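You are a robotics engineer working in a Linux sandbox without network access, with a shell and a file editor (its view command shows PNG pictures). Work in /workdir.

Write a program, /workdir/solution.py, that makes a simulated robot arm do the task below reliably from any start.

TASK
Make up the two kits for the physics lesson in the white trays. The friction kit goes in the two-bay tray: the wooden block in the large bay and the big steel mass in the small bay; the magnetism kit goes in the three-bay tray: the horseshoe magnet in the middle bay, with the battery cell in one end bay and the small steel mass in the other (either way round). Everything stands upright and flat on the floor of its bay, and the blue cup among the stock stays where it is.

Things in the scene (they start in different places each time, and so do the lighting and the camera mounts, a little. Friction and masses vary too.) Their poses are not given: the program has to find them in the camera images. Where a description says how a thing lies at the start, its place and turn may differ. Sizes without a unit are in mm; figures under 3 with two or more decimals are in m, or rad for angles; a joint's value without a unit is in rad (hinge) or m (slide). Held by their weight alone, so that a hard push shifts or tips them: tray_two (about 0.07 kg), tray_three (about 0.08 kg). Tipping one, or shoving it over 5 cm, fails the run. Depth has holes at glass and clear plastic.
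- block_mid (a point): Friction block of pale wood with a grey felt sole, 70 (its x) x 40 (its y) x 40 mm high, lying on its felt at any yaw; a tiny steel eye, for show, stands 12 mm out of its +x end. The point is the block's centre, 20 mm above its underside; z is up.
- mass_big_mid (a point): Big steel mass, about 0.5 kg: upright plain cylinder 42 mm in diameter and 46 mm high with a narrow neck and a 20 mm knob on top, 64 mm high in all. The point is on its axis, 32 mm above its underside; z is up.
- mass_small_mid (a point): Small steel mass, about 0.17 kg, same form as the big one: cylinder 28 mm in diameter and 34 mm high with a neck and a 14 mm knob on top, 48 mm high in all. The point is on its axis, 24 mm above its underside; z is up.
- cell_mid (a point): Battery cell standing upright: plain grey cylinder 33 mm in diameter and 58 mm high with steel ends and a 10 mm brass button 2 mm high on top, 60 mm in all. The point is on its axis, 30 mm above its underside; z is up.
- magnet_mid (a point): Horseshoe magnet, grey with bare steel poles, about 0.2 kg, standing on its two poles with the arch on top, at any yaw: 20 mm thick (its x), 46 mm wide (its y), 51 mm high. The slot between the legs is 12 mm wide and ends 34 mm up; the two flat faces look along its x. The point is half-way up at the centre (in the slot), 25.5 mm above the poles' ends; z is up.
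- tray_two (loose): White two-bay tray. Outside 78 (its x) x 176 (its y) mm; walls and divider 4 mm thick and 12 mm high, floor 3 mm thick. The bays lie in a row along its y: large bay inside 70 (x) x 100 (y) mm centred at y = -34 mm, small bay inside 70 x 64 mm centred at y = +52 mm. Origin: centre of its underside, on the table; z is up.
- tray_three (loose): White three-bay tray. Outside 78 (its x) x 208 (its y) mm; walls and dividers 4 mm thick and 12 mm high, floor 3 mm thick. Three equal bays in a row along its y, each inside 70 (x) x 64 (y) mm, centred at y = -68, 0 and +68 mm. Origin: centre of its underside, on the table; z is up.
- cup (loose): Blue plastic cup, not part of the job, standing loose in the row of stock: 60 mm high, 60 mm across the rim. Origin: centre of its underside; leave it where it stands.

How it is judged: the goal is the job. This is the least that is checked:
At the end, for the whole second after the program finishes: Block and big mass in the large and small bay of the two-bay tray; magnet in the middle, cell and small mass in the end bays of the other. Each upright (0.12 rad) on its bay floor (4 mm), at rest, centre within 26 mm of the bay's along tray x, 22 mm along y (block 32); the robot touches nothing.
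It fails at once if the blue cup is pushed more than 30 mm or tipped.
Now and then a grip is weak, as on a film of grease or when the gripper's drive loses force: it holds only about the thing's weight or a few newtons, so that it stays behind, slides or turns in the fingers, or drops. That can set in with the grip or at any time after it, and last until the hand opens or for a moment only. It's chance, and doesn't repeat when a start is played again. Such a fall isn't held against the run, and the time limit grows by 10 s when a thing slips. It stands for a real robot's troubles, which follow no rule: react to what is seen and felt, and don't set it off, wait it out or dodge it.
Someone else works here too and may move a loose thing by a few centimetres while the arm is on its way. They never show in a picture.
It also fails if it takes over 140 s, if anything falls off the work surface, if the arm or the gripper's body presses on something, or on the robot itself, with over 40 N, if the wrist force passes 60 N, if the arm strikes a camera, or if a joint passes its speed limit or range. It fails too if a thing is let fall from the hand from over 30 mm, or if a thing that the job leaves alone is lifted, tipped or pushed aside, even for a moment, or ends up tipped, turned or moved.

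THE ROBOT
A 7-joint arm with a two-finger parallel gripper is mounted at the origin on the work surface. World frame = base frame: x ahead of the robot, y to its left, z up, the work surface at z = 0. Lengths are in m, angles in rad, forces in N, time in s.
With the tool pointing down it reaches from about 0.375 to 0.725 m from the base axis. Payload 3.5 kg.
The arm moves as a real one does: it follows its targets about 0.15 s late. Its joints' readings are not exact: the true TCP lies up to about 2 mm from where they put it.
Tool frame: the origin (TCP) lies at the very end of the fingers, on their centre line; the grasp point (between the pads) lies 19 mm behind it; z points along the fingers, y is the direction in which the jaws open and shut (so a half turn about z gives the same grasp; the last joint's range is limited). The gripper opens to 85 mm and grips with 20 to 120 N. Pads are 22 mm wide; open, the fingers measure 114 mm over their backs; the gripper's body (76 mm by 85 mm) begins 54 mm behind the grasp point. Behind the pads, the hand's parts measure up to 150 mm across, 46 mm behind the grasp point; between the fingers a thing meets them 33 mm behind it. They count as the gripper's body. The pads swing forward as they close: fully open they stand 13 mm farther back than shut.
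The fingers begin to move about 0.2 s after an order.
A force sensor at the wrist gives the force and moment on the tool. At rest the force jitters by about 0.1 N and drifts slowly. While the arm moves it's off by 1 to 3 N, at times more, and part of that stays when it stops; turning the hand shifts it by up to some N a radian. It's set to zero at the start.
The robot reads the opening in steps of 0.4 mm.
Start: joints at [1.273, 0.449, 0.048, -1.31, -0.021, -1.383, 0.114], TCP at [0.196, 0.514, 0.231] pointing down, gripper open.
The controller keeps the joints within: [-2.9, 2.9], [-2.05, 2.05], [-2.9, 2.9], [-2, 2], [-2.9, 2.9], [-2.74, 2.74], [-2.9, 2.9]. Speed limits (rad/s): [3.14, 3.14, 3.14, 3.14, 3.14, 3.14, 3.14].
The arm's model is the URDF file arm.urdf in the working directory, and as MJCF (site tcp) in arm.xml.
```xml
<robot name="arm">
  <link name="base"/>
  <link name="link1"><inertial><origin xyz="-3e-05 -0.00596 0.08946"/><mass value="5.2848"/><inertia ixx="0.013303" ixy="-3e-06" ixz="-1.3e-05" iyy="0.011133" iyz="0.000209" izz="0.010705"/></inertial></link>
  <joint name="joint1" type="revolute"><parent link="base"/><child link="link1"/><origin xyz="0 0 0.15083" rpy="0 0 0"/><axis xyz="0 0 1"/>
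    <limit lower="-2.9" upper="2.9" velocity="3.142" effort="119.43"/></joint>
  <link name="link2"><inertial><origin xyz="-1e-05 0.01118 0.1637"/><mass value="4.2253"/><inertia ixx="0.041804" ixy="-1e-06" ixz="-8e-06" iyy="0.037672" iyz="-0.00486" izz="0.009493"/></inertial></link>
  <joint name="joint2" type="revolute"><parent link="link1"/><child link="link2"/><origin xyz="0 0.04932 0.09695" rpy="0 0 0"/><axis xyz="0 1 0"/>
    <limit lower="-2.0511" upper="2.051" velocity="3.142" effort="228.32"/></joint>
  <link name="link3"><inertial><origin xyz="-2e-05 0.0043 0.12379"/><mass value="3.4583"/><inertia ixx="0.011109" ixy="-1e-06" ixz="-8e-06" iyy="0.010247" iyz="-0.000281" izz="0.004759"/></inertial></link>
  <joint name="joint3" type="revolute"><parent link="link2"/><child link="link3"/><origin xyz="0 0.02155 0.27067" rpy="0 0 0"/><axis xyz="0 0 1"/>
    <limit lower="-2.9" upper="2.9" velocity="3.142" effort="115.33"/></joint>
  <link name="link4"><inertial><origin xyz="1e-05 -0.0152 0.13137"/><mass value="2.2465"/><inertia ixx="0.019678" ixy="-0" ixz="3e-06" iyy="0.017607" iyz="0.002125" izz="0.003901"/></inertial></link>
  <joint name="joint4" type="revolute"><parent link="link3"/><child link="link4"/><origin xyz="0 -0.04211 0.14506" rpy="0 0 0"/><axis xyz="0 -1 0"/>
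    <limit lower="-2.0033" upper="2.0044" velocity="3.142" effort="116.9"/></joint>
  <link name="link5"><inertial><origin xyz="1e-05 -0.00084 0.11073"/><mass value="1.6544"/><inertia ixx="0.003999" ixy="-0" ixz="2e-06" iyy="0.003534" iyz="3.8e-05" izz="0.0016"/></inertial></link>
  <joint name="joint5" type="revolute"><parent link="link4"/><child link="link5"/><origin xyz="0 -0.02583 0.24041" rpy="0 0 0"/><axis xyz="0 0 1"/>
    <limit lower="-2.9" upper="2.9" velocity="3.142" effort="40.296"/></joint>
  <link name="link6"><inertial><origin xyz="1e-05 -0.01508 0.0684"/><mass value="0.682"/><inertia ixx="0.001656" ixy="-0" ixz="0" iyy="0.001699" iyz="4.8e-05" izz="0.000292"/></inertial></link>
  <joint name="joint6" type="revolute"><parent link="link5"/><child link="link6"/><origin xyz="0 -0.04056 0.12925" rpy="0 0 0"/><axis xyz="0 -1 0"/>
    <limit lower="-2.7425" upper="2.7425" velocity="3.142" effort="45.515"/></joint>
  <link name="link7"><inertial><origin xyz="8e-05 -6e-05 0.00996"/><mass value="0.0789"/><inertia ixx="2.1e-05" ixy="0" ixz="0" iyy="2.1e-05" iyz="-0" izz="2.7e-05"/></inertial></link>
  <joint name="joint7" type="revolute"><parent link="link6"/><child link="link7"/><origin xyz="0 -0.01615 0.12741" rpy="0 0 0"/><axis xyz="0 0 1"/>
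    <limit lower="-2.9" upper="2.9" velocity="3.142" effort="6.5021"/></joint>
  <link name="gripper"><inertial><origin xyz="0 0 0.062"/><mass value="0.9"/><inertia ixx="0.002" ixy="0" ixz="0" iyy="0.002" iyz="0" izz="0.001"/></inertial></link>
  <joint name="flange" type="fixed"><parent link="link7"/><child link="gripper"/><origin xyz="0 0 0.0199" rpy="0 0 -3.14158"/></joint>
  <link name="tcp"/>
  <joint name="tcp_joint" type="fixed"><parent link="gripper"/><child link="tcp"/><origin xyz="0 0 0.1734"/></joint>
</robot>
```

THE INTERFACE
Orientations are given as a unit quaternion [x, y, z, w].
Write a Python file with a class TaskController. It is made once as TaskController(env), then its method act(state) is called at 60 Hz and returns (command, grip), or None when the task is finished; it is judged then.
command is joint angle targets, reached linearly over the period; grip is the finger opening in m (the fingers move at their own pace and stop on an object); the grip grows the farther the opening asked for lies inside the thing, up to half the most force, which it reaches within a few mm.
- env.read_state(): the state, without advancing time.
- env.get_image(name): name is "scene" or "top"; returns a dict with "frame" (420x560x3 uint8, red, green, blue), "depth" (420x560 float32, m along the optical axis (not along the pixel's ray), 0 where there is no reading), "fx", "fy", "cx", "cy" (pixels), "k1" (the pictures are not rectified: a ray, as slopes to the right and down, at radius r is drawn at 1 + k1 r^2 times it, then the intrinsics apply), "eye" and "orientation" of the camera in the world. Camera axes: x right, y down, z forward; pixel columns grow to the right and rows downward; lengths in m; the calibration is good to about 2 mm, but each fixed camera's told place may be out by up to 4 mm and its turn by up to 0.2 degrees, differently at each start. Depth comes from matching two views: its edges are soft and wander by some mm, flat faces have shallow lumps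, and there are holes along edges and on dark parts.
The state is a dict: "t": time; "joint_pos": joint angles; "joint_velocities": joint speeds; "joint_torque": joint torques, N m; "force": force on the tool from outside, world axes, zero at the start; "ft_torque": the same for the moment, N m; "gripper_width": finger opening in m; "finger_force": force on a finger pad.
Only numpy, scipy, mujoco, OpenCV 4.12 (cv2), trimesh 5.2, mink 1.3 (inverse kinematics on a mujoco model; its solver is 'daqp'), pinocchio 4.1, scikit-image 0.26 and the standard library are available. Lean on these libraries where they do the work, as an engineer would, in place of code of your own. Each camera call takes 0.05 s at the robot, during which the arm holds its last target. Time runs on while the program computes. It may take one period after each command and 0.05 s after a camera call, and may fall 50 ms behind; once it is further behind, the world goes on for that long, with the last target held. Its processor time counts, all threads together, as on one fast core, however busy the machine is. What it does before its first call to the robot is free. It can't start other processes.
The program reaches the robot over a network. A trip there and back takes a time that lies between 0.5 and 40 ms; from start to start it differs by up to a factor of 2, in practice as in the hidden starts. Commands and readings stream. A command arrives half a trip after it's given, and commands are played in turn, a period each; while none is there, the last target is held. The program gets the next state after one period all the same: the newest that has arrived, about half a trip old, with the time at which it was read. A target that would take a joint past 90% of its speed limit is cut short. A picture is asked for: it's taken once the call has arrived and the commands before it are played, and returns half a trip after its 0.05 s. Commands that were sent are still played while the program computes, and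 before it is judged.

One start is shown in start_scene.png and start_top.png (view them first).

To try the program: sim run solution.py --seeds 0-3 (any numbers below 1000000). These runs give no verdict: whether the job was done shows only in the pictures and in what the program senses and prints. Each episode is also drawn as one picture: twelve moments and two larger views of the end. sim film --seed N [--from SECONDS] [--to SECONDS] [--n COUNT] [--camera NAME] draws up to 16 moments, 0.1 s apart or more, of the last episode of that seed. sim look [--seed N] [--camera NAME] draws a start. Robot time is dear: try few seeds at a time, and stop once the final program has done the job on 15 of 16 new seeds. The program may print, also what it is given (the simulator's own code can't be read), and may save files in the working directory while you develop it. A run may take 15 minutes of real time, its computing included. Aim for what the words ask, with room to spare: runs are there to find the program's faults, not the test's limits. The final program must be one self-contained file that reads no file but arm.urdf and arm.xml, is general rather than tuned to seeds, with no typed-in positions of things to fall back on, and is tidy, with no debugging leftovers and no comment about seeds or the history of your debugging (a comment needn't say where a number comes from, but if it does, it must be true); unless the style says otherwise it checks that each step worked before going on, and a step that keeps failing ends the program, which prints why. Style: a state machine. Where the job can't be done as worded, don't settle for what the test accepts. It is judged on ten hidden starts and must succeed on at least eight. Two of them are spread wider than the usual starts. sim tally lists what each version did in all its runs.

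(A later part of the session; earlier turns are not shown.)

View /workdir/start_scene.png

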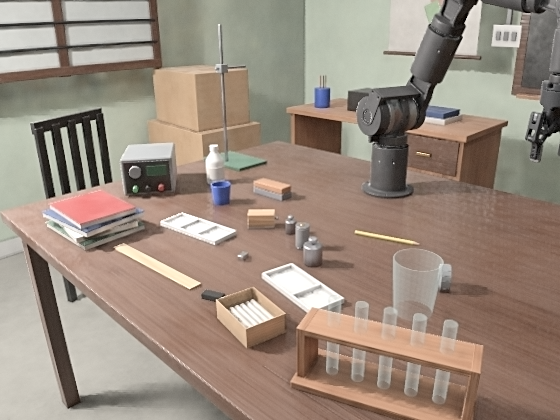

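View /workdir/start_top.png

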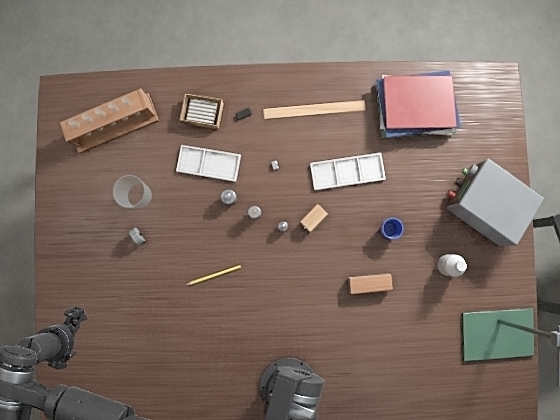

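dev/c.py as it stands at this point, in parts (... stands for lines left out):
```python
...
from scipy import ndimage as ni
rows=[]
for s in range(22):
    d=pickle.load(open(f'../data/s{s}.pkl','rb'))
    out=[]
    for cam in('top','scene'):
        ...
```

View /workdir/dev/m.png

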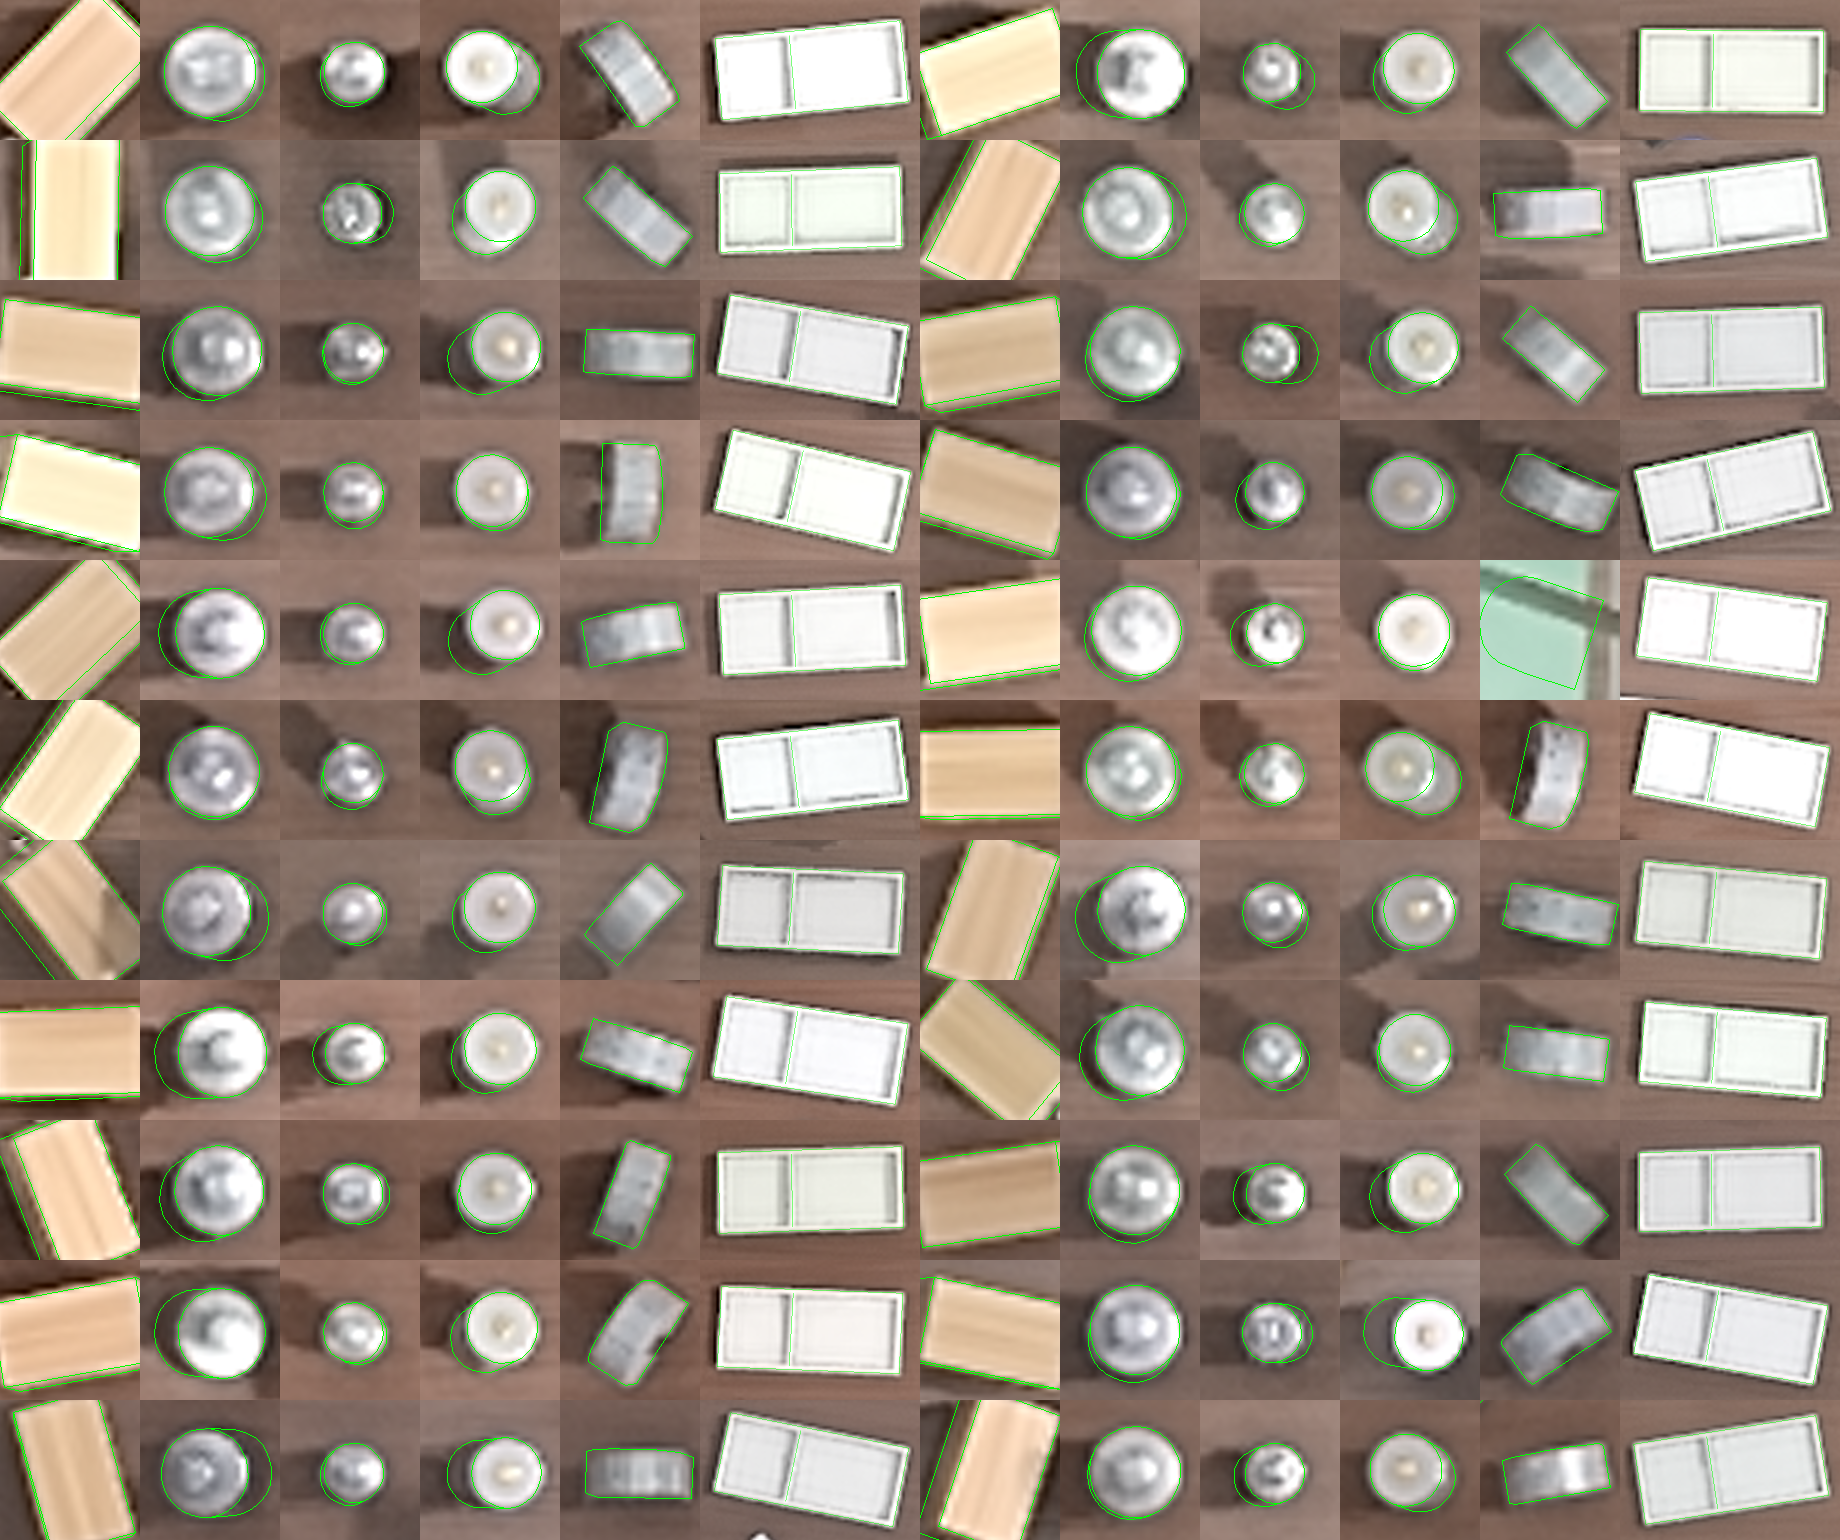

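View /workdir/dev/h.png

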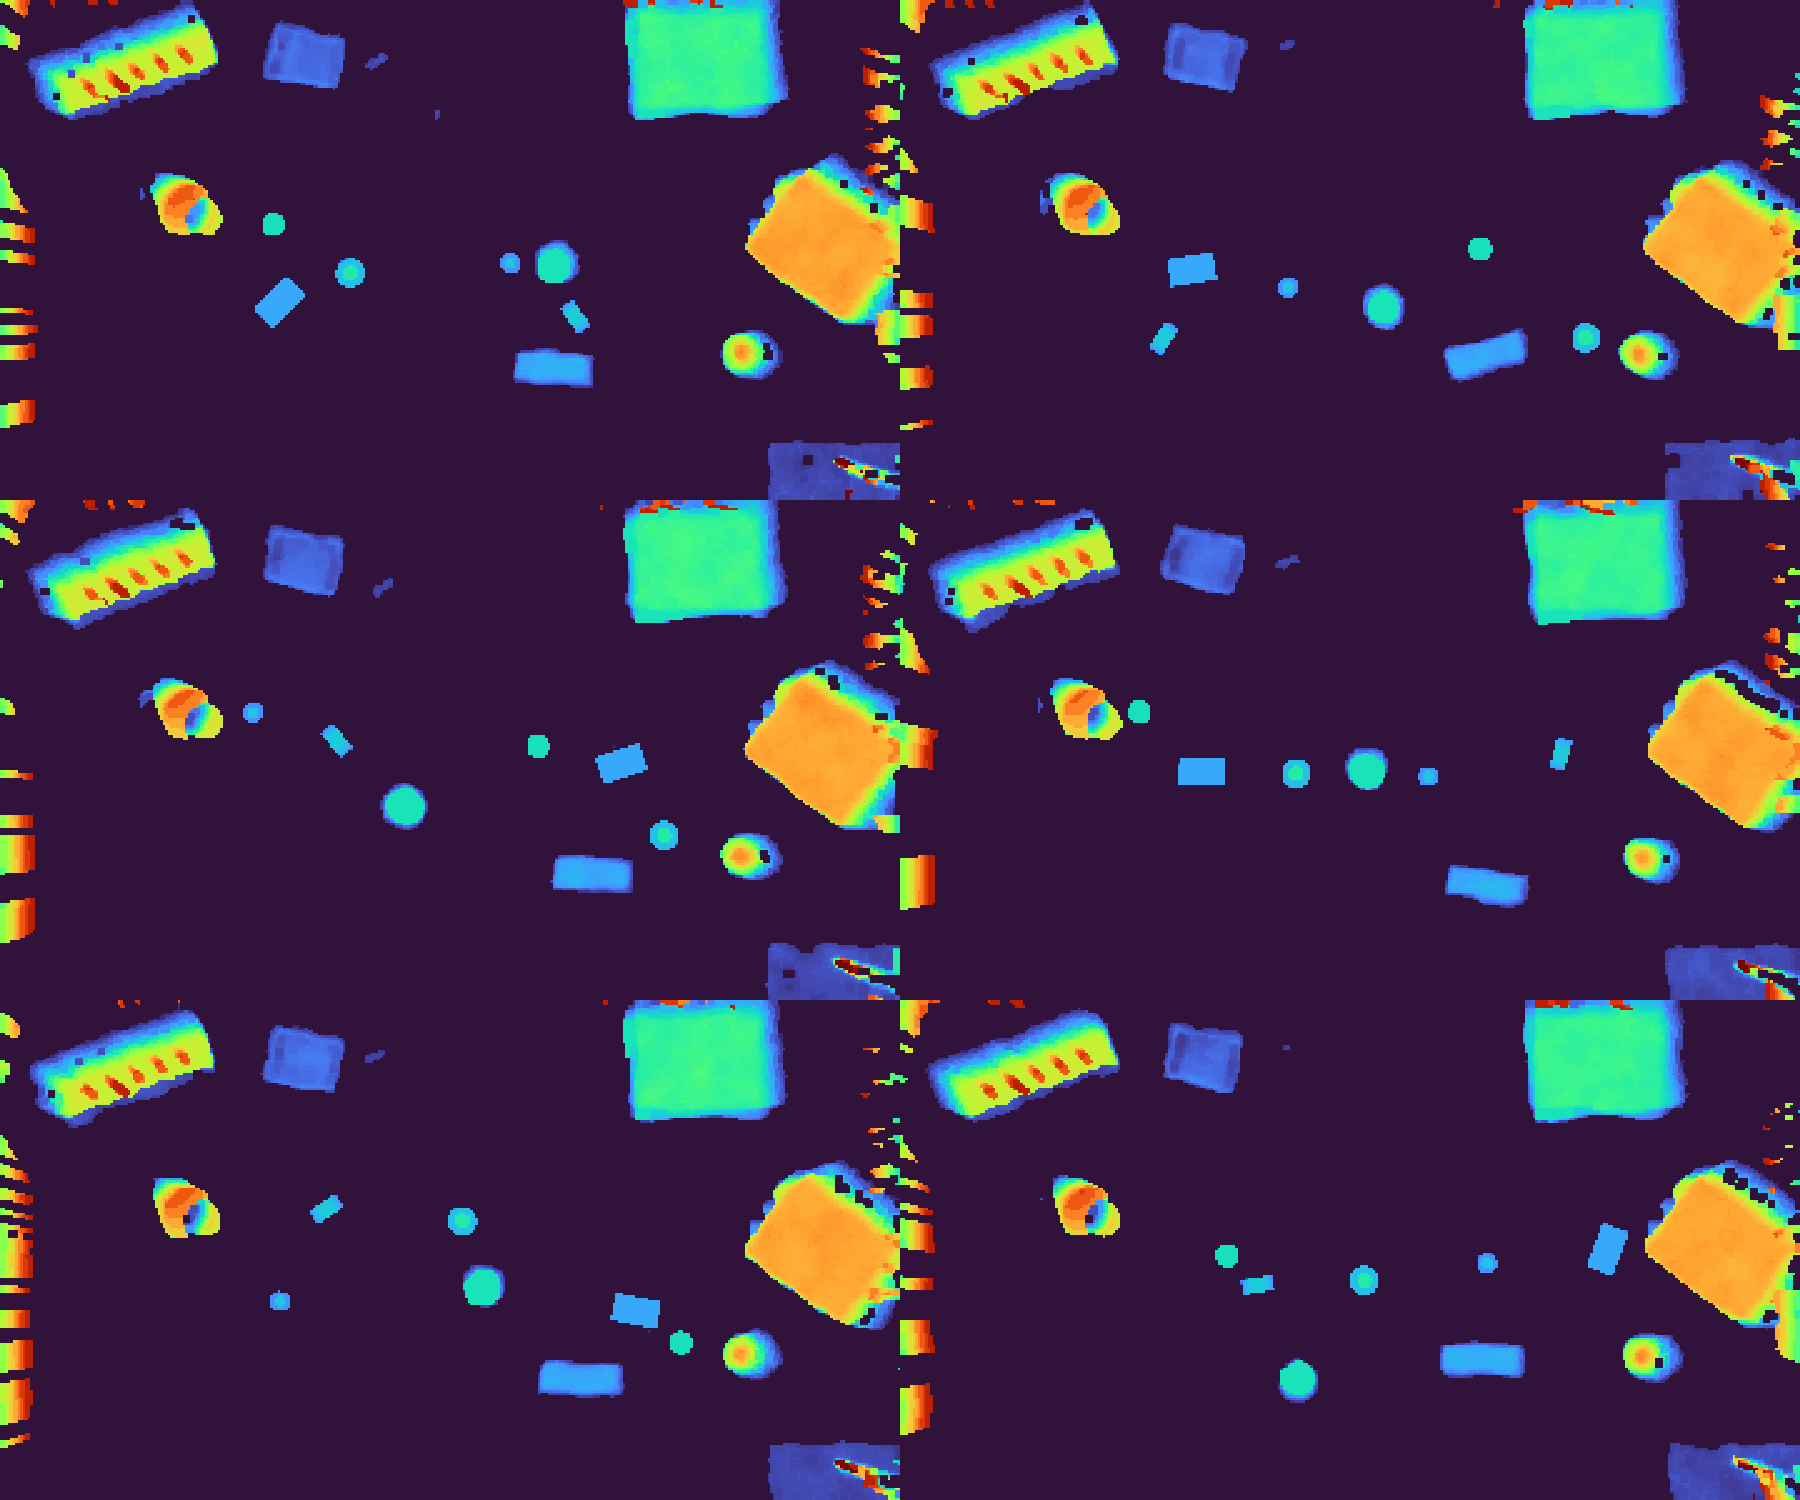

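```bash
cd /workdir/dev; python - <<'E'
s=open('p1.py').read()
s=s.replace("from skimage.morphology import h_maxima","from skimage.morphology import convex_hull_image, local_maxima, reconstruction")
s=s.replace('''        peaks = h_maxima(np.pad(inset[window] * patch, 1), 1.5)[1:-1, 1:-1]
        markers, found = ndimage.label(grow(peaks, 2) & patch)
''','''        hills = np.pad(inset[window] * patch, 1)
        peaks = local_maxima(reconstruction(hills - 1.2, hills))[1:-1, 1:-1]
        markers, found = ndimage.label(peaks & patch, np.ones((3, 3)))
''')
s=s.replace('''    warm = np.median(view.warmth[window][blob & (seen >= 0.8 * top)]) > 0.055
''','''    red, green, blue = np.median(view.colour[window][blob & (seen >= 0.8 * top)], axis=0)
    wooden, grey = red > 1.17 * blue, np.ptp([red, green, blue]) < 0.17 * blue
''').replace("0.1 * (warm != (item.kind is BLOCK))","0.15 * (not (wooden if item.kind is BLOCK else grey))")
s=s.replace('''    holes = ndimage.binary_fill_holes(grow(holes, 1)) & ~grow(~ndimage.binary_fill_holes(grow(holes, 1)), 1)
''','''    patches = ndimage.label(holes)[0]
    for index, window in enumerate(ndimage.find_objects(patches), 1):
        patch = patches[window] == index
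        if patch.sum() < 60:
            holes[window] &= ~patch
        elif max(patch.shape) < 70:
            holes[window] |= convex_hull_image(patch)
''')
s=s.replace('''def clutter_heights(top, side, items):''','''def clutter_heights(top, side, items, trays):''')
s=s.replace('''    cup = sample(''','''    for tray in trays.values():
        heights[tray.covers(GRID) & (heights < 0.018)] = TRAY_WALL
    cup = sample(''')
s=s.replace("despeckle(top.smooth > 0.009)","despeckle(top.smooth > 0.008)")
a=s.index('class Obstacles')
s=s[:a]+'''class Obstacles:
    """Distances, level by level, to the clutter and to the given items."""
    STEP = 0.006

    def __init__(self, clutter, items):
        self.heights = clutter.copy()
        for item in items:
            points = item.to_world(item.kind.surface)
            np.maximum.at(self.heights, grid_index(points[:, :2]), points[:, 2].astype(np.float32))
        levels = np.arange(0, ARM_ABOVE + 0.02, self.STEP) + 0.0005
        free = (self.heights < levels[:, None, None]).astype(np.uint8)
        cells = np.array([cv2.distanceTransform(f, cv2.DIST_L2, 3) for f in free])
        self.distance = (np.minimum(cells, 100) - 0.5) * CELL_SIZE

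    def clearance(self, points):
        """The least sideways distance from a set of points to what stands about as high or higher."""
        cells = (points[..., :2] - GRID[0, 0]) / CELL_SIZE
        index = [np.floor((points[..., 2] - 0.002) / self.STEP), cells[..., 0], cells[..., 1]]
        return ndimage.map_coordinates(self.distance, index, order=1, mode="nearest").min(axis=-1)


@dataclass
class Survey:
    """What one look found."""
    views: dict
    trays: dict
    items: dict
    clutter: np.ndarray

    @classmethod
    def make(cls, views, known_trays, left_at):
        tensor = views["top"].edge_tensor()
        trays = find_trays(views["top"], tensor, known_trays)
        items = find_items(views["top"], tensor, trays, left_at)
        return cls(views, trays, items, clutter_heights(views["top"], views["scene"], items, trays))

    def obstacles(self, but=None):
        return Obstacles(self.clutter, [item for kind, item in self.items.items() if kind is not but])

    def moved_near(self, view, name, spots, arm_above, ignore=None):
        """Whether a new view shows that a thing near one of the spots has moved since the look."""
        old = self.views[name]
        hidden = grow(despeckle((view.height > arm_above) | (old.height > arm_above), 2), 3)
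        hidden |= grow(despeckle(~(view.valid & old.valid), 2), 1)
        changed = despeckle(~hidden & (np.abs(view.smooth - old.smooth) > 0.016))
        higher = np.where((view.smooth > old.smooth)[..., None], view.points, old.points)[changed][:, :2]
        near = np.linalg.norm(higher[:, None] - np.array(spots), axis=2).min(axis=1) < 0.13
        if ignore is not None:
            near &= np.linalg.norm(higher - ignore.xy, axis=1) > ignore.kind.length / 2 + 0.02
        self.dbg = near.sum()  #DBG
        return near.sum() > 20

    def tray_moved(self, view, name, tray):
        """Whether a new view shows white on what was bare work surface around the tray."""
        old = self.views[name]
        low = despeckle(view.valid & old.valid & (np.maximum(view.smooth, old.smooth) < 0.02))
        pixels = grid_pixels(view.camera, TRAY_WALL)
        around = tray.covers(GRID, 0.05) & ~tray.covers(GRID, 0.004) & (sample(low, pixels) > 0.9)
        before, now = sample(old.pale, pixels), sample(view.pale, pixels)
        white = np.percentile(before[tray.covers(GRID)], 75)
        table = np.median(before[tray.covers(GRID, 0.05) & ~tray.covers(GRID, 0.01)])
        neutral = sample(view.warmth, pixels) < sample(old.warmth, pixels) - 0.025
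        self.dbg2 = despeckle(around & neutral & (now > before + 0.25 * (white - table)), 2).sum()  #DBG
        return despeckle(around & neutral & (now > before + 0.25 * (white - table)), 2).sum() > 12


# ---------------------------------------------------------------- the hand and its grasps

MAX_OPENING = 0.085
RELEASE_GAP = 0.016     # how much wider than the item the fingers open to let go
CARRY_HEIGHT = 0.072    # of the underside, which then passes over all the stock
HOVER_HEIGHT = 0.105
AMPLE_ROOM = 0.020
LEAST_ROOM = 0.003


def hand_rotation(pose):
    """A pose is (x, y, z, yaw, pitch, roll); with no pitch or roll the hand points straight down."""
    return Rotation.from_euler("ZYX", pose[..., 3:] + [0, 0, np.pi]).as_matrix()


def from_tool(pose, points):
    """Points of the tool frame in the world, for one pose or for each of many."""
    return points @ np.swapaxes(hand_rotation(pose), -1, -2) + pose[..., None, :3]


def with_height(pose, z):
    return np.array([pose[0], pose[1], z, *pose[3:]])


def azimuth(pose):
    return np.arctan2(pose[..., 1], pose[..., 0])


def reachable(pose):
    wrist = pose[..., :3] - 0.321 * hand_rotation(pose)[..., 2]
    stretch = np.linalg.norm(wrist - [0, 0, 0.248], axis=-1)
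    return (stretch > 0.385) & (stretch < 0.765) & (np.abs(pose[..., 3] - azimuth(wrist)) < 2.2)


@functools.cache
def hand_points(opening):
    """Points on the outside of the hand, in the tool frame."""
    half = opening / 2
    back = 0.0572 - np.sqrt(0.0575 ** 2 - (half - 0.0057) ** 2)     # the pads swing back as they open
    knuckle = max(half + 0.032, 0.069)
    points = [rectangle(0.022, opening, 0), rectangle(0.022, opening + 0.014, 0)]
    for behind, x, y in ((0.0, 0.011, half + 0.0145), (back + 0.018, 0.011, half + 0.0145),
                         (back + 0.033, 0.014, half + 0.018), (back + 0.044, 0.020, half + 0.032),
                         (0.075, 0.020, knuckle), (0.100, 0.020, knuckle)):
        points += [rectangle(2 * x, 2 * y, -behind), rectangle(0, 2 * y, -behind)[1:3]]
        if behind > 0.04:
            points += [rectangle(2 * x, share * y, -behind) for share in (0.5, 1.0, 1.5)]
    points += [circle(0.043, -behind)[::2] for behind in (0.073, 0.110, 0.150)] + [circle(0.055, -0.175)[::2]]
    return np.vstack(points)


@dataclass
class Grasp:
    pose: np.ndarray
    opening: float
    width: float        # of the item between the jaws
    hold: tuple         # (ahead, up, pitch): the hand on the item, once that is upright
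    item_turn: float    # the upright item's yaw, less the hand's
    cost: float
    room: float = 0.0

    def over(self, xy, floor, yaw):
        """The hand's pose that stands the item at a place."""
        ahead, up, pitch = self.hold
        return np.array([xy[0] + ahead * np.cos(yaw), xy[1] + ahead * np.sin(yaw), floor + up, yaw, pitch, 0.0])


def standing_grasps(item, tight):
    """Straight down and centred; where room is tight also leaning, shifted or less open."""
    kind, facing = item.kind, azimuth(item.xy)
    if kind.jaw_turn is None:
        yaws = facing + np.linspace(-np.pi / 2, np.pi / 2, 16, endpoint=False)
    else:
        across = wrap(item.yaw + kind.jaw_turn + np.pi / 2 - facing, np.pi)
        yaws = facing + across + np.array([0, -np.sign(across) * np.pi])
    gaps = (0.032, 0.018) if tight else (0.032,)
    pitches = (0, -0.2, 0.2, -0.4, 0.4) if tight else (0,)
    shifts = (0, -0.015, 0.015) if tight and kind is BLOCK else (0,)
    rolls = (0, -0.12, 0.12, -0.22, 0.22) if tight and kind.jaw_turn is not None else (0,)
    for yaw, gap, pitch, shift, roll in itertools.product(yaws, gaps, pitches, shifts, rolls):
        hold = (shift - 0.012 * np.sin(pitch), kind.grip_z + 0.011 * abs(np.sin(pitch)), pitch)
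        cost = 0.2 * (0.032 - gap) + 0.012 * abs(pitch) + 0.15 * abs(shift) + 0.05 * abs(roll)
        turn = 0.0 if kind.jaw_turn is None else np.pi / 2 - kind.jaw_turn
        grasp = Grasp(None, kind.width + gap, kind.width, hold, turn, cost)
        grasp.pose = grasp.over(item.xy, item.floor, yaw)
        grasp.pose[5] = roll
        grasp.pose[:3] += turn_z(yaw) @ [0, 0.012 * np.sin(roll), 0.01 * abs(np.sin(roll))]
        yield grasp


def lying_grasps(item):
    """Leaning half-way towards the item's top, so that a quarter turn about the jaws stands it up."""
    kind = item.kind
    width = kind.length if kind is MAGNET else kind.width
    for tips, gap, side, laps in itertools.product((0.012, 0.023), (0.032, 0.018), (1, -1), (-1, 0, 1)):
        up = 0.023
        xy = item.xy + (up - kind.height / 2) * turn_z(item.yaw)[:2, 0]
        yaw = wrap(item.yaw + (side < 0) * np.pi) + laps * 2 * np.pi
        pose = np.array([*xy, tips, yaw, side * np.pi / 4, 0.0])
        hold = (side * (item.floor + kind.width / 2 - tips), up, -side * np.pi / 4)
        yield Grasp(pose, width + gap, width, hold, 0.0, 0.2 * (0.032 - gap) + 0.5 * tips)


def room_at(obstacles, poses, opening):
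    """The room around the hand at each pose; none where the arm cannot go there and above."""
    poses = np.array(poses)
    above = np.column_stack([poses[:, :2], np.full(len(poses), HOVER_HEIGHT), poses[:, 3:]])
    room = np.minimum(obstacles.clearance(from_tool(poses, hand_points(opening))), AMPLE_ROOM)
    return np.where(reachable(poses) & reachable(above), room, -1.0)


@dataclass
class Bay:
    tray: Tray
    y: float
    length: float

    def centre(self):
        return self.tray.to_world([0, self.y, 0])[:2]

    def margin(self, item):
        """How far the item's footprint stays from the bay's walls."""
        local = self.tray.to_local(item.to_world(item.kind.parts[0])[:, :2]) - [0, self.y]
        return (np.array([BAY_WIDTH, self.length]) / 2 - np.abs(local)).min()


def bays_for(kind, trays):
    two, three = trays["two-bay"], trays["three-bay"]
    ends = [Bay(three, -0.068, 0.064), Bay(three, 0.068, 0.064)]
    return {BLOCK: [Bay(two, -0.034, 0.100)], BIG_MASS: [Bay(two, 0.052, 0.064)],
            MAGNET: [Bay(three, 0.0, 0.064)], CELL: ends, SMALL_MASS: ends}[kind]


@dataclass
class Plan:
    item: Item
    grasp: Grasp
    goal: Item          # the item as it is to be left
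    goal_pose: np.ndarray
    bay: Bay            # None if the item is only set down on the work surface
    obstacles: Obstacles
    room: float = 0.0
    score: float = 0.0


def placings(item, grasp, bay, obstacles):
    """The ways to stand the item in the bay, given how it is held."""
    kind, centre = item.kind, bay.centre()
    step = np.pi / 8 if kind.jaw_turn is None else np.pi / 2
    yaws = wrap(bay.tray.yaw, step) + np.arange(-np.pi * 1.5, np.pi * 1.5, step)
    poses = [grasp.over(centre, TRAY_FLOOR, yaw) for yaw in yaws]
    for pose, room in zip(poses, room_at(obstacles, poses, grasp.width + RELEASE_GAP)):
        if room < LEAST_ROOM:
            continue
        goal = Item(kind, centre, pose[3] + grasp.item_turn, TRAY_FLOOR)
        margin = bay.margin(goal)
        if margin > 0.006:
            least = min(room, grasp.room)
            score = (least + 0.2 * (room + grasp.room) + min(margin, 0.012) - grasp.cost
                     - 0.001 * abs(pose[3] - grasp.pose[3]) - 0.0005 * abs(pose[3] - azimuth(pose)))
            yield Plan(item, grasp, goal, pose, bay, obstacles, least, score)


def plan_item(item, bays, obstacles):
    """The best grasp and placing for an item, or None."""
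    plans = []
    for tight in (False, True):
        grasps = list(lying_grasps(item) if item.lying else standing_grasps(item, tight))
        for opening in {grasp.opening for grasp in grasps}:
            alike = [grasp for grasp in grasps if grasp.opening == opening]
            for grasp, room in zip(alike, room_at(obstacles, [g.pose for g in alike], opening)):
                grasp.room = room
        grasps = sorted((g for g in grasps if g.room >= LEAST_ROOM), key=lambda g: g.cost - g.room)
        for grasp, bay in itertools.product(grasps[:16], bays):
            plans += placings(item, grasp, bay, obstacles)
        if any(plan.room > 0.015 for plan in plans):
            break
    return max(plans, key=lambda plan: plan.score, default=None)


# ---------------------------------------------------------------- paths

def clear_height(obstacles, poses, points, lowest):
    """The lowest height, from a given one up, at which the points pass along the poses with room."""
    for z in np.arange(lowest, ARM_ABOVE, 0.01):
        raised = poses.copy()
        raised[:, 2] = np.maximum(raised[:, 2], z)
        if obstacles.clearance(from_tool(raised, points)).min() >= AMPLE_ROOM:
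            return z
    return ARM_ABOVE


def swing(start, end):
    """Poses from one to another, around the base."""
    poses = np.linspace(start, end, 30)
    radius = np.linspace(np.hypot(*start[:2]), np.hypot(*end[:2]), 30)
    angle = np.linspace(azimuth(start), azimuth(end), 30)
    poses[:, :2] = np.column_stack([np.cos(angle), np.sin(angle)]) * radius[:, None]
    return poses


def carry_route(obstacles, start, end):
    """Poses from one to another that keep over bare work surface, so that a slip harms nothing."""
    distance = obstacles.distance[:, ::2, ::2]
    cost = 1.0 + 50 * (np.abs(GRID_RADIUS[::2, ::2] - 0.565) > 0.165)
    for height, reach, weight in ((0.006, 0.04, 3), (0.024, 0.08, 12), (CARRY_HEIGHT, 0.12, 30)):
        cost = cost + weight * np.clip(1 - distance[int(height / obstacles.STEP)] / reach, 0, 1) ** 2
    ends = [tuple(np.array(grid_index(pose[:2])) // 2) for pose in (start, end)]
    cells = np.array(route_through_array(cost, *ends, geometric=True)[0])
    xy = np.vstack([start[:2], GRID[2 * cells[1:-1, 0], 2 * cells[1:-1, 1]], end[:2]])
    poses = np.linspace(start, end, len(xy))
    poses[:, :2] += cv2.GaussianBlur(xy - poses[:, :2], (1, 13), 0) * np.minimum(
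        np.minimum(np.arange(len(xy)), np.arange(len(xy))[::-1]) / 4, 1)[:, None]
    return poses


def timed(poses, speed, turn_speed, ramp):
    """One pose for each period along a path, with a smooth start and stop."""
    poses = np.array(poses)
    steps = np.diff(poses, axis=0)
    durations = np.hypot(np.linalg.norm(steps[:, :3], axis=1) / speed,
                         np.linalg.norm(steps[:, 3:], axis=1) / turn_speed)
    times = np.concatenate([[0], np.cumsum(durations + 1e-9)])
    window = np.hanning(int(ramp / DT) + 2)[1:-1]
    ticks = np.clip(np.arange(-ramp, times[-1] + ramp + DT, DT), 0, times[-1])
    ticks = np.convolve(ticks, window / window.sum(), mode="valid")
    return np.column_stack([np.interp(ticks, times, column) for column in poses.T])


# ---------------------------------------------------------------- the arm

class Kinematics:
    SWIVEL = -0.55      # of joint 3; with the elbow out, the hand reaches nearer to the base

    def __init__(self):
        model = mujoco.MjModel.from_xml_path("arm.xml")
        model.jnt_range[:] = [[-2.8, 2.8], [-1.95, 1.95], [-2.8, 2.8], [-1.98, -0.2], [-2.8, 2.8],
                              [-2.6, 2.6], [-2.8, 2.8]]
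        self.commanded, self.measured = mink.Configuration(model), mink.Configuration(model)
        self.tool = mink.FrameTask("tcp", "site", position_cost=1.0, orientation_cost=0.5, lm_damping=0.01)
        self.elbow = mink.PostureTask(model, cost=[0, 0, 0.02, 0, 0, 0, 0], gain=0.03)
        self.elbow.set_target(np.array([0, 0, self.SWIVEL, 0, 0, 0, 0]))
        speeds = {model.joint(i).name: 2.2 for i in range(model.njnt)}
        self.limits = [mink.ConfigurationLimit(model), mink.VelocityLimit(model, speeds)]

    def step_to(self, pose):
        """The next joint targets."""
        rotation = mink.SO3.from_matrix(hand_rotation(pose))
        self.tool.set_target(mink.SE3.from_rotation_and_translation(rotation, pose[:3]))
        velocity = mink.solve_ik(self.commanded, [self.tool, self.elbow], DT, "daqp", 1e-6, limits=self.limits)
        self.commanded.integrate_inplace(velocity, DT)
        return self.commanded.q

    def pose_at(self, joints):
        self.measured.update(np.array(joints))
        frame = self.measured.get_transform_frame_to_world("tcp", "site")
        upright = frame.rotation().as_matrix() @ np.diag([1, -1, -1])
        return np.concatenate([frame.translation(), Rotation.from_matrix(upright).as_euler("ZYX")])


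# ---------------------------------------------------------------- the state machine

class State(enum.Enum):
    LOOK = enum.auto()
    PLAN = enum.auto()
    APPROACH = enum.auto()
    DESCEND = enum.auto()
    GRIP = enum.auto()
    LIFT = enum.auto()
    CARRY = enum.auto()
    PUT_BACK = enum.auto()
    LOWER = enum.auto()
    RELEASE = enum.auto()
    WITHDRAW = enum.auto()
    DONE = enum.auto()
    FAILED = enum.auto()


class TaskController:
    """Each state is a generator: it yields once for each period and returns the next state."""
    MAX_TRIES = 5

    def __init__(self, env):
        self.env = env
        self.kinematics = Kinematics()
        self.sensed = env.read_state()
        self.kinematics.commanded.update(np.array(self.sensed["joint_pos"]))
        self.joints = self.kinematics.commanded.q
        self.pose = self.kinematics.pose_at(self.joints)
        self.opening = MAX_OPENING
        self.forces = collections.deque([self.sensed["force"]], maxlen=10)
        self.cameras = {}
        self.survey = self.plan = None
        self.trays = {}
        self.left_at = {}       # kind: where the hand last had it
        self.seated = set()     # kinds that were felt to meet their bay's floor
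        self.setbacks = collections.Counter()
        self.state = State.LOOK
        self.machine = self.run()

    def act(self, state):
        self.sensed = state
        self.forces.append(state["force"])
        if next(self.machine, State.DONE) is State.DONE:
            return None
        return self.joints, self.opening

    def run(self):
        while self.state not in (State.DONE, State.FAILED):
            self.state = yield from getattr(self, self.state.name.lower())()
            worst = self.setbacks.most_common(1)
            if self.state is State.PLAN and worst and worst[0][1] >= self.MAX_TRIES:
                self.state = State.FAILED
            if self.state is State.FAILED:
                self.say(f"giving up: {worst[0][0]}, {worst[0][1]} times")

    def say(self, text):
        print(f"{self.sensed['t']:6.1f} s  {text}")

    def setback(self, why, then):
        self.say(why)
        self.setbacks[why] += 1
        return then

    # ---- sensing and moving

    def force(self, count=2):
        return np.mean(list(self.forces)[-count:], axis=0)

    def measured_pose(self):
        pose = self.kinematics.pose_at(self.sensed["joint_pos"])
        pose[3] = self.pose[3] + wrap(pose[3] - self.pose[3])
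        return pose

    def take_view(self, name, count):
        images = [self.env.get_image(name) for _ in range(count)]
        if name not in self.cameras:
            self.cameras[name] = Camera(images[0])
        return View(self.cameras[name], images)

    def command(self, pose):
        self.pose = pose
        self.joints = self.kinematics.step_to(pose)

    def wait(self, seconds):
        for _ in range(round(seconds / DT)):
            yield

    def settle(self):
        for _ in range(round(0.6 / DT)):
            yield
            if np.abs(self.sensed["joint_velocities"]).max() < 0.02:
                return

    def follow(self, poses, speed, max_force=25.0, holding=False, ramp=0.35):
        """Moves along poses. Stops short, and returns False, on a push or if the item is lost."""
        rest = self.force(5)
        for pose in timed([self.pose, *poses], speed, 1.6, ramp):
            if np.linalg.norm(self.force() - rest) > max_force:
                self.command(self.measured_pose())
                yield from self.settle()
                return False
            if holding and not self.holds():
                yield from self.settle()
                return False
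            self.command(pose)
            yield
        return True

    def go_to_height(self, z, speed, **guards):
        return (yield from self.follow([with_height(self.pose, z)], speed, **guards))

    def travel(self, end):
        """Takes the empty hand to a pose, over whatever is in the way."""
        poses = swing(self.pose, end)
        z = clear_height(self.survey.obstacles(), poses, hand_points(MAX_OPENING), HOVER_HEIGHT)
        poses[:, 2] = np.maximum(poses[:, 2], z)
        if z > self.pose[2] + 0.005:
            yield from self.go_to_height(z, 0.3)
        arrived = yield from self.follow(poses, 0.5, ramp=0.5)
        if arrived and z > end[2] + 0.005:
            arrived = yield from self.go_to_height(end[2], 0.2, max_force=10.0)
        yield from self.settle()
        return arrived

    def move_fingers(self, opening):
        self.opening = opening
        yield from self.wait(0.3)
        widths = collections.deque(maxlen=8)
        for _ in range(round(1.5 / DT)):
            widths.append(self.sensed["gripper_width"])
            if len(widths) == widths.maxlen and np.ptp(widths) < 0.0005:
                return
            yield

    def holds(self):
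        return self.sensed["gripper_width"] > 0.009

    def scene_changed(self, spots, holding):
        """Whether things near the spots, or the tray aimed for, have moved since the look."""
        plan = self.plan
        for name in ("scene", "top"):
            view = self.take_view(name, 2)
            arm_above = CARRY_HEIGHT - 0.012 if holding else ITEM_TOP
            if self.survey.moved_near(view, name, spots, arm_above, plan.item if holding else None):
                return True
            if plan.bay and self.survey.tray_moved(view, name, plan.bay.tray):
                return True
        return False

    def in_place(self, kind):
        item = self.survey.items.get(kind)
        return (kind in self.seated and item is not None and not item.lying
                and any(bay.margin(item) > -0.001 for bay in bays_for(kind, self.trays)))

    # ---- the states

    def look(self):
        if self.survey is not None:
            angle = np.clip(azimuth(self.pose), -0.6, 0.6) + 0.15 * (self.setbacks.total() % 3 - 1)
            if not (yield from self.travel(np.array([0.27 * np.cos(angle), 0.27 * np.sin(angle), 0.30, angle, 0, 0]))):
                return self.setback("the hand met something on its way", State.WITHDRAW)
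        views = {"top": self.take_view("top", 4), "scene": self.take_view("scene", 2)}
        self.survey = Survey.make(views, self.trays, self.left_at)
        self.trays = self.survey.trays or self.trays
        yield
        return State.PLAN

    def plan_(self):
        pass
'''
s=s[:s.index("    def plan_(self)")]+'''    def choose(self):
        yield
        if not self.survey.trays:
            return self.setback("the trays are not to be seen", State.LOOK)
        to_do = [kind for kind in KINDS if not self.in_place(kind)]
        if not to_do:
            self.say("both kits are made up")
            return State.DONE
        items, plans = self.survey.items, []
        for kind in sorted((k for k in to_do if k in items), key=ORDER.index):
            item = items[kind]
            bays = [bay for bay in bays_for(kind, self.trays)
                    if all(bay.margin(other) < -0.03 for other in items.values() if other is not item)]
            bays.sort(key=lambda bay: np.linalg.norm(bay.centre() - item.xy))
            obstacles = self.survey.obstacles(but=kind)
            plan = plan_item(item, bays[:1], obstacles) or plan_item(item, bays[1:], obstacles)
            if plan:
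                plans.append(plan)
                if plan.room > 0.015:
                    break
        if not plans:
            names = ", ".join(kind.name + ("" if kind in items else " (not seen)") for kind in to_do)
            return self.setback(f"no way to fetch and place: {names}", State.LOOK)
        self.plan = max(plans, key=lambda plan: plan.room)
        self.seated.discard(self.plan.item.kind)
        self.say(f"fetching the {self.plan.item.kind.name}")
        return State.APPROACH

    def approach(self):
        plan = self.plan
        self.opening = plan.grasp.opening
        z = clear_height(plan.obstacles, plan.grasp.pose[None], hand_points(MAX_OPENING), HOVER_HEIGHT)
        if not (yield from self.travel(with_height(plan.grasp.pose, z))):
            return self.setback("the hand met something on its way", State.WITHDRAW)
        if self.scene_changed([plan.item.xy, plan.goal.xy], holding=False):
            return self.setback(f"things moved before the {plan.item.kind.name} was reached", State.LOOK)
        yield
        return State.DESCEND

    def descend(self):
        plan = self.plan
        if not (yield from self.go_to_height(plan.grasp.pose[2], 0.08, max_force=7.0)):
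            return self.setback(f"the fingers met something at the {plan.item.kind.name}", State.WITHDRAW)
        yield from self.settle()
        return State.GRIP

    def grip(self):
        plan = self.plan
        yield from self.move_fingers(0.0)
        width = self.sensed["gripper_width"]
        if abs(width - plan.grasp.width) > 0.0035:
            for kind in KINDS:
                if abs(width - kind.width) < 0.001:
                    self.left_at[kind] = plan.item.xy
            yield from self.move_fingers(plan.grasp.opening)
            return self.setback(f"the grip did not fit the {plan.item.kind.name}", State.WITHDRAW)
        self.left_at[plan.item.kind] = plan.item.xy
        return State.LIFT

    def lift(self):
        if not (yield from self.go_to_height(CARRY_HEIGHT + self.plan.grasp.hold[1], 0.12, holding=True)):
            return self.lost()
        return State.CARRY

    def lost(self):
        name = self.plan.item.kind.name
        if self.holds():
            return self.setback(f"the {name} met something on its way", State.PUT_BACK)
        self.left_at.pop(self.plan.item.kind, None)
        return self.setback(f"the {name} slipped out", State.WITHDRAW)

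    def carry_to(self, pose):
        plan = self.plan
        route = carry_route(plan.obstacles, self.pose, with_height(pose, self.pose[2]))
        route[:, 2] = clear_height(plan.obstacles, route, hand_points(plan.grasp.width), self.pose[2])
        if route[0, 2] > self.pose[2] + 0.005 and not (yield from self.go_to_height(route[0, 2], 0.12, holding=True)):
            return False
        arrived = yield from self.follow(route, 0.22, holding=True, ramp=0.45)
        yield from self.settle()
        return arrived and self.holds()

    def carry(self):
        plan = self.plan
        if not (yield from self.carry_to(plan.goal_pose)):
            return self.lost()
        if self.scene_changed([plan.goal.xy], holding=True):
            return self.setback(f"things moved while the {plan.item.kind.name} was carried", State.PUT_BACK)
        yield
        return State.LOWER

    def put_back(self):
        plan = self.plan
        plan.bay, plan.goal = None, plan.item
        plan.goal_pose = plan.grasp.over(plan.item.xy, plan.item.floor, plan.grasp.pose[3])
        if not (yield from self.carry_to(plan.goal_pose)) and not self.holds():
            return self.lost()
        return State.LOWER

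    def lower(self):
        plan, kind = self.plan, self.plan.item.kind
        floor_z = plan.goal_pose[2]
        free = yield from self.go_to_height(floor_z + 0.04, 0.10, max_force=7.0, holding=True)
        if free:
            free = yield from self.go_to_height(floor_z - 0.006, 0.03, max_force=5.0, holding=True, ramp=0.15)
        if not self.holds():
            return self.lost()
        self.left_at[kind] = plan.goal.xy
        self.touch = (free, self.pose[2] - floor_z)  #DBG
        if self.pose[2] > floor_z + 0.005:
            return self.setback(f"the {kind.name} touched down early", State.RELEASE)
        if plan.bay:
            self.seated.add(kind)
        return State.RELEASE

    def release(self):
        yield from self.move_fingers(self.plan.grasp.width + RELEASE_GAP)
        return State.WITHDRAW

    def withdraw(self):
        if self.pose[2] < HOVER_HEIGHT:
            yield from self.go_to_height(HOVER_HEIGHT, 0.2, max_force=np.inf)
        return State.LOOK
'''
s=s.replace("State.PLAN","State.CHOOSE").replace("    PLAN = enum","    CHOOSE = enum").replace("import functools\n","import collections\nimport enum\nimport functools\n").replace("import os\n","")
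s=s.replace("\nCUP_HEIGHT","ORDER = (MAGNET, BIG_MASS, BLOCK, CELL, SMALL_MASS)\n\nCUP_HEIGHT")
open('../solution.py','w').write(s)
E
cat > t2.py <<'E'
import pickle,sys,time,os
os.chdir('/workdir');sys.path.insert(0,'/workdir')
from solution import *
np.set_printoptions(precision=3,suppress=True,linewidth=200)
for s in range(22):
    d=pickle.load(open(f'data/s{s}.pkl','rb'))
    V={n:View(Camera(d[n][0]),d[n][:4]) for n in d if n!='state'}
    t0=time.process_time();S=Survey.make(V,{},{});t1=time.process_time();o=[]
    for j,k in enumerate(KINDS):
        i=S.items[k];p=plan_item(i,bays_for(k,S.trays)[:1],S.obstacles(k))
        o.append(f"{k.name[:3]} {i.misfit:.2f}/{np.sort(V['top'].misfits[:,j])[1]:.2f}"+(' LYING' if i.lying else '')+(' NONE' if p is None else f" {p.room*1000:.0f}"+(f" {p.grasp.pose[4:]} {p.grasp.opening-p.grasp.width:.3f} {p.grasp.hold[0]:.3f}" if p.grasp.cost else '')))
    print(s,f'{t1-t0:.2f} {(time.process_time()-t1)/5:.2f}',' | '.join(o))
K=Kinematics();q=np.array([1.273, 0.449, 0.048, -1.31, -0.021, -1.383, 0.114]);K.commanded.update(q);p=K.pose_at(q);print(p)
for e in ([.5,-.3,.1,1.6,0,0],[.385,0,.017,-2.2,0,0],[.385,0,.017,2.2,0,0],[.74,0,.1,2.2,0,0],[.74,0,.1,-2.2,0,0],[.27,0,.3,0,0,0],[.5,0,.1,1.5,.78,0],[.5,0,.1,1.5,-.78,0],[.5,0,.1,0,-.78,0],[.5,0,.1,0,.78,0]):
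    e=np.array(e);T=timed(swing(p,e),.5,1.6,.5);t0=time.process_time();Q=np.array([K.step_to(x) for x in T]);t1=time.process_time();p=e
    print(reachable(e),len(T)/60,round((t1-t0)/len(T),4),Q[-1],np.abs(np.diff(Q,axis=0)).max()*60,K.pose_at(Q[-1])-e)
E
OMP_NUM_THREADS=1 OPENBLAS_NUM_THREADS=1 python t2.py
```

```text
0 0.83 0.17 blo 0.17/0.40 20 | big 0.14/0.30 20 | sma 0.10/0.37 20 | cel 0.11/0.26 20 | mag 0.14/0.40 20
1 0.84 0.10 blo 0.16/0.40 20 [0. 0.] 0.018 -0.015 | big 0.17/0.35 20 | sma 0.10/0.40 20 | cel 0.12/0.29 20 | mag 0.10/0.40 20
2 0.77 0.06 blo 0.16/0.40 20 | big 0.14/0.36 20 | sma 0.15/0.40 20 | cel 0.14/0.19 20 | mag 0.14/0.38 20
3 0.72 0.09 blo 0.18/0.40 20 | big 0.12/0.40 20 | sma 0.12/0.40 20 | cel 0.09/0.28 20 | mag 0.11/0.34 20
4 0.65 0.08 blo 0.14/0.40 20 | big 0.11/0.40 20 | sma 0.10/0.35 20 | cel 0.18/0.23 20 | mag 0.10/0.36 20
5 0.82 0.07 blo 0.14/0.40 20 | big 0.10/0.35 20 | sma 0.10/0.40 20 | cel 0.09/0.31 20 | mag 0.13/0.28 20
6 0.60 0.06 blo 0.13/0.40 20 [ 0.   -0.22] 0.018 0.000 | big 0.12/0.35 20 | sma 0.11/0.40 20 | cel 0.13/0.25 20 | mag 0.09/0.35 20
7 0.77 0.08 blo 0.14/0.40 17 [ 0.   -0.12] 0.032 0.000 | big 0.12/0.38 20 | sma 0.12/0.37 20 | cel 0.11/0.23 20 | mag 0.14/0.40 20
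8 0.65 0.13 blo 0.15/0.40 20 | big 0.08/0.36 20 | sma 0.09/0.40 20 | cel 0.15/0.24 20 | mag 0.10/0.40 20
9 0.76 0.11 blo 0.18/0.40 20 | big 0.15/0.32 20 | sma 0.12/0.39 20 | cel 0.18/0.22 20 | mag 0.10/0.37 20
10 0.63 0.06 blo 0.13/0.40 20 [0. 0.] 0.032 0.015 | big 0.10/0.40 20 | sma 0.11/0.33 20 | cel 0.18/0.24 20 | mag 0.11/0.34 20
11 1.03 0.22 blo 0.17/0.40 20 | big 0.12/0.39 20 | sma 0.08/0.40 20 [-0.2  0. ] 0.032 0.002 | cel 0.11/0.28 20 | mag 0.17/0.40 20
12 0.67 0.06 blo 0.14/0.40 20 | big 0.17/0.30 20 | sma 0.21/0.40 20 | cel 0.12/0.24 20 | mag 0.12/0.38 16 [0.2 0. ] 0.018 -0.002
13 0.73 0.13 blo 0.16/0.40 20 | big 0.08/0.36 20 | sma 0.09/0.40 20 | cel 0.11/0.29 20 | mag 0.12/0.33 20
14 0.70 0.09 blo 0.17/0.40 20 | big 0.10/0.34 20 | sma 0.09/0.40 20 | cel 0.16/0.28 20 | mag 0.08/0.39 20
15 0.88 0.08 blo 0.13/0.40 20 | big 0.09/0.40 20 | sma 0.13/0.40 20 | cel 0.13/0.32 20 | mag 0.09/0.37 20 [0.2 0. ] 0.018 -0.002
16 0.99 0.07 blo 0.15/0.40 20 | big 0.11/0.30 20 | sma 0.21/0.40 20 | cel 0.06/0.30 19 [-0.4  0. ] 0.032 0.005 | mag 0.08/0.30 20
17 1.00 0.15 blo 0.13/0.40 20 | big 0.18/0.39 20 | sma 0.14/0.40 20 | cel 0.16/0.16 20 | mag 0.13/0.40 20
18 1.00 0.07 blo 0.14/0.40 20 | big 0.10/0.40 20 | sma 0.11/0.40 20 | cel 0.16/0.31 20 | mag 0.10/0.31 20
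19 0.66 0.06 blo 0.19/0.40 20 | big 0.12/0.40 20 | sma 0.07/0.29 20 | cel 0.12/0.29 20 | mag 0.16/0.39 20
20 0.71 0.07 blo 0.15/0.40 20 | big 0.14/0.34 20 | sma 0.11/0.38 20 | cel 0.11/0.34 20 | mag 0.10/0.38 20
21 0.69 0.12 blo 0.18/0.40 19 [-0.4  0. ] 0.032 -0.010 | big 0.10/0.33 20 | sma 0.17/0.40 20 | cel 0.09/0.40 20 | mag 0.12/0.40 15 [0.2 0. ] 0.018 -0.002
[ 0.196  0.514  0.231  1.206 -0.     0.   ]
True 2.55 0.0003 [-0.16   0.818 -0.544 -1.241  0.419 -1.192 -2.315] 1.2754885992150133 [ 0.  0.  0.  0.  0. -0.]
False 3.0166666666666666 0.0003 [ 0.563  0.586 -0.553 -1.953  0.452 -0.727  1.941] 1.7341929736976769 [0. 0. 0. 0. 0. 0.]
False 3.3 0.0003 [ 0.56   0.583 -0.547 -1.955  0.446 -0.725 -2.455] 1.5998699919594905 [ 0.  0.  0.  0.  0. -0.]
False 1.2666666666666666 0.0003 [ 0.152  1.211 -0.475 -0.408  0.442 -1.564 -2.23 ] 2.1999999999999975 [ 0.  0.  0.  0.  0. -0.]
False 3.3 0.0004 [ 0.158  1.23  -0.55  -0.393  0.515 -1.572  2.157] 1.5998379355031878 [ 0.  0.  0.  0.  0. -0.]
True 2.25 0.0003 [ 0.965 -0.248 -0.549 -1.842 -0.129 -1.513  0.437] 1.4883569755541792 [ 0. -0. -0.  0.  0.  0.]
True 1.7666666666666666 0.0003 [ 0.823  0.918 -0.549 -1.497 -0.277 -1.2   -0.965] 2.059516933224058 [ 0.  0.  0. -0.  0. -0.]
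True 1.5166666666666666 0.0003 [-0.043  0.84  -0.547 -1.422  1.082 -1.542 -2.383] 1.849899187928199 [ 0.  0.  0.  0.  0. -0.]
False 1.4833333333333334 0.0003 [ 0.906  0.958 -1.319 -1.98   1.866 -0.798 -1.361] 2.200000000000024 [ 0.033  0.     0.012  0.001  0.043 -0.001]
True 1.5166666666666666 0.0004 [ 0.235  1.306 -0.692 -0.608  0.56  -2.131 -0.17 ] 2.200000000000011 [ 0.  0.  0.  0. -0. -0.]
```

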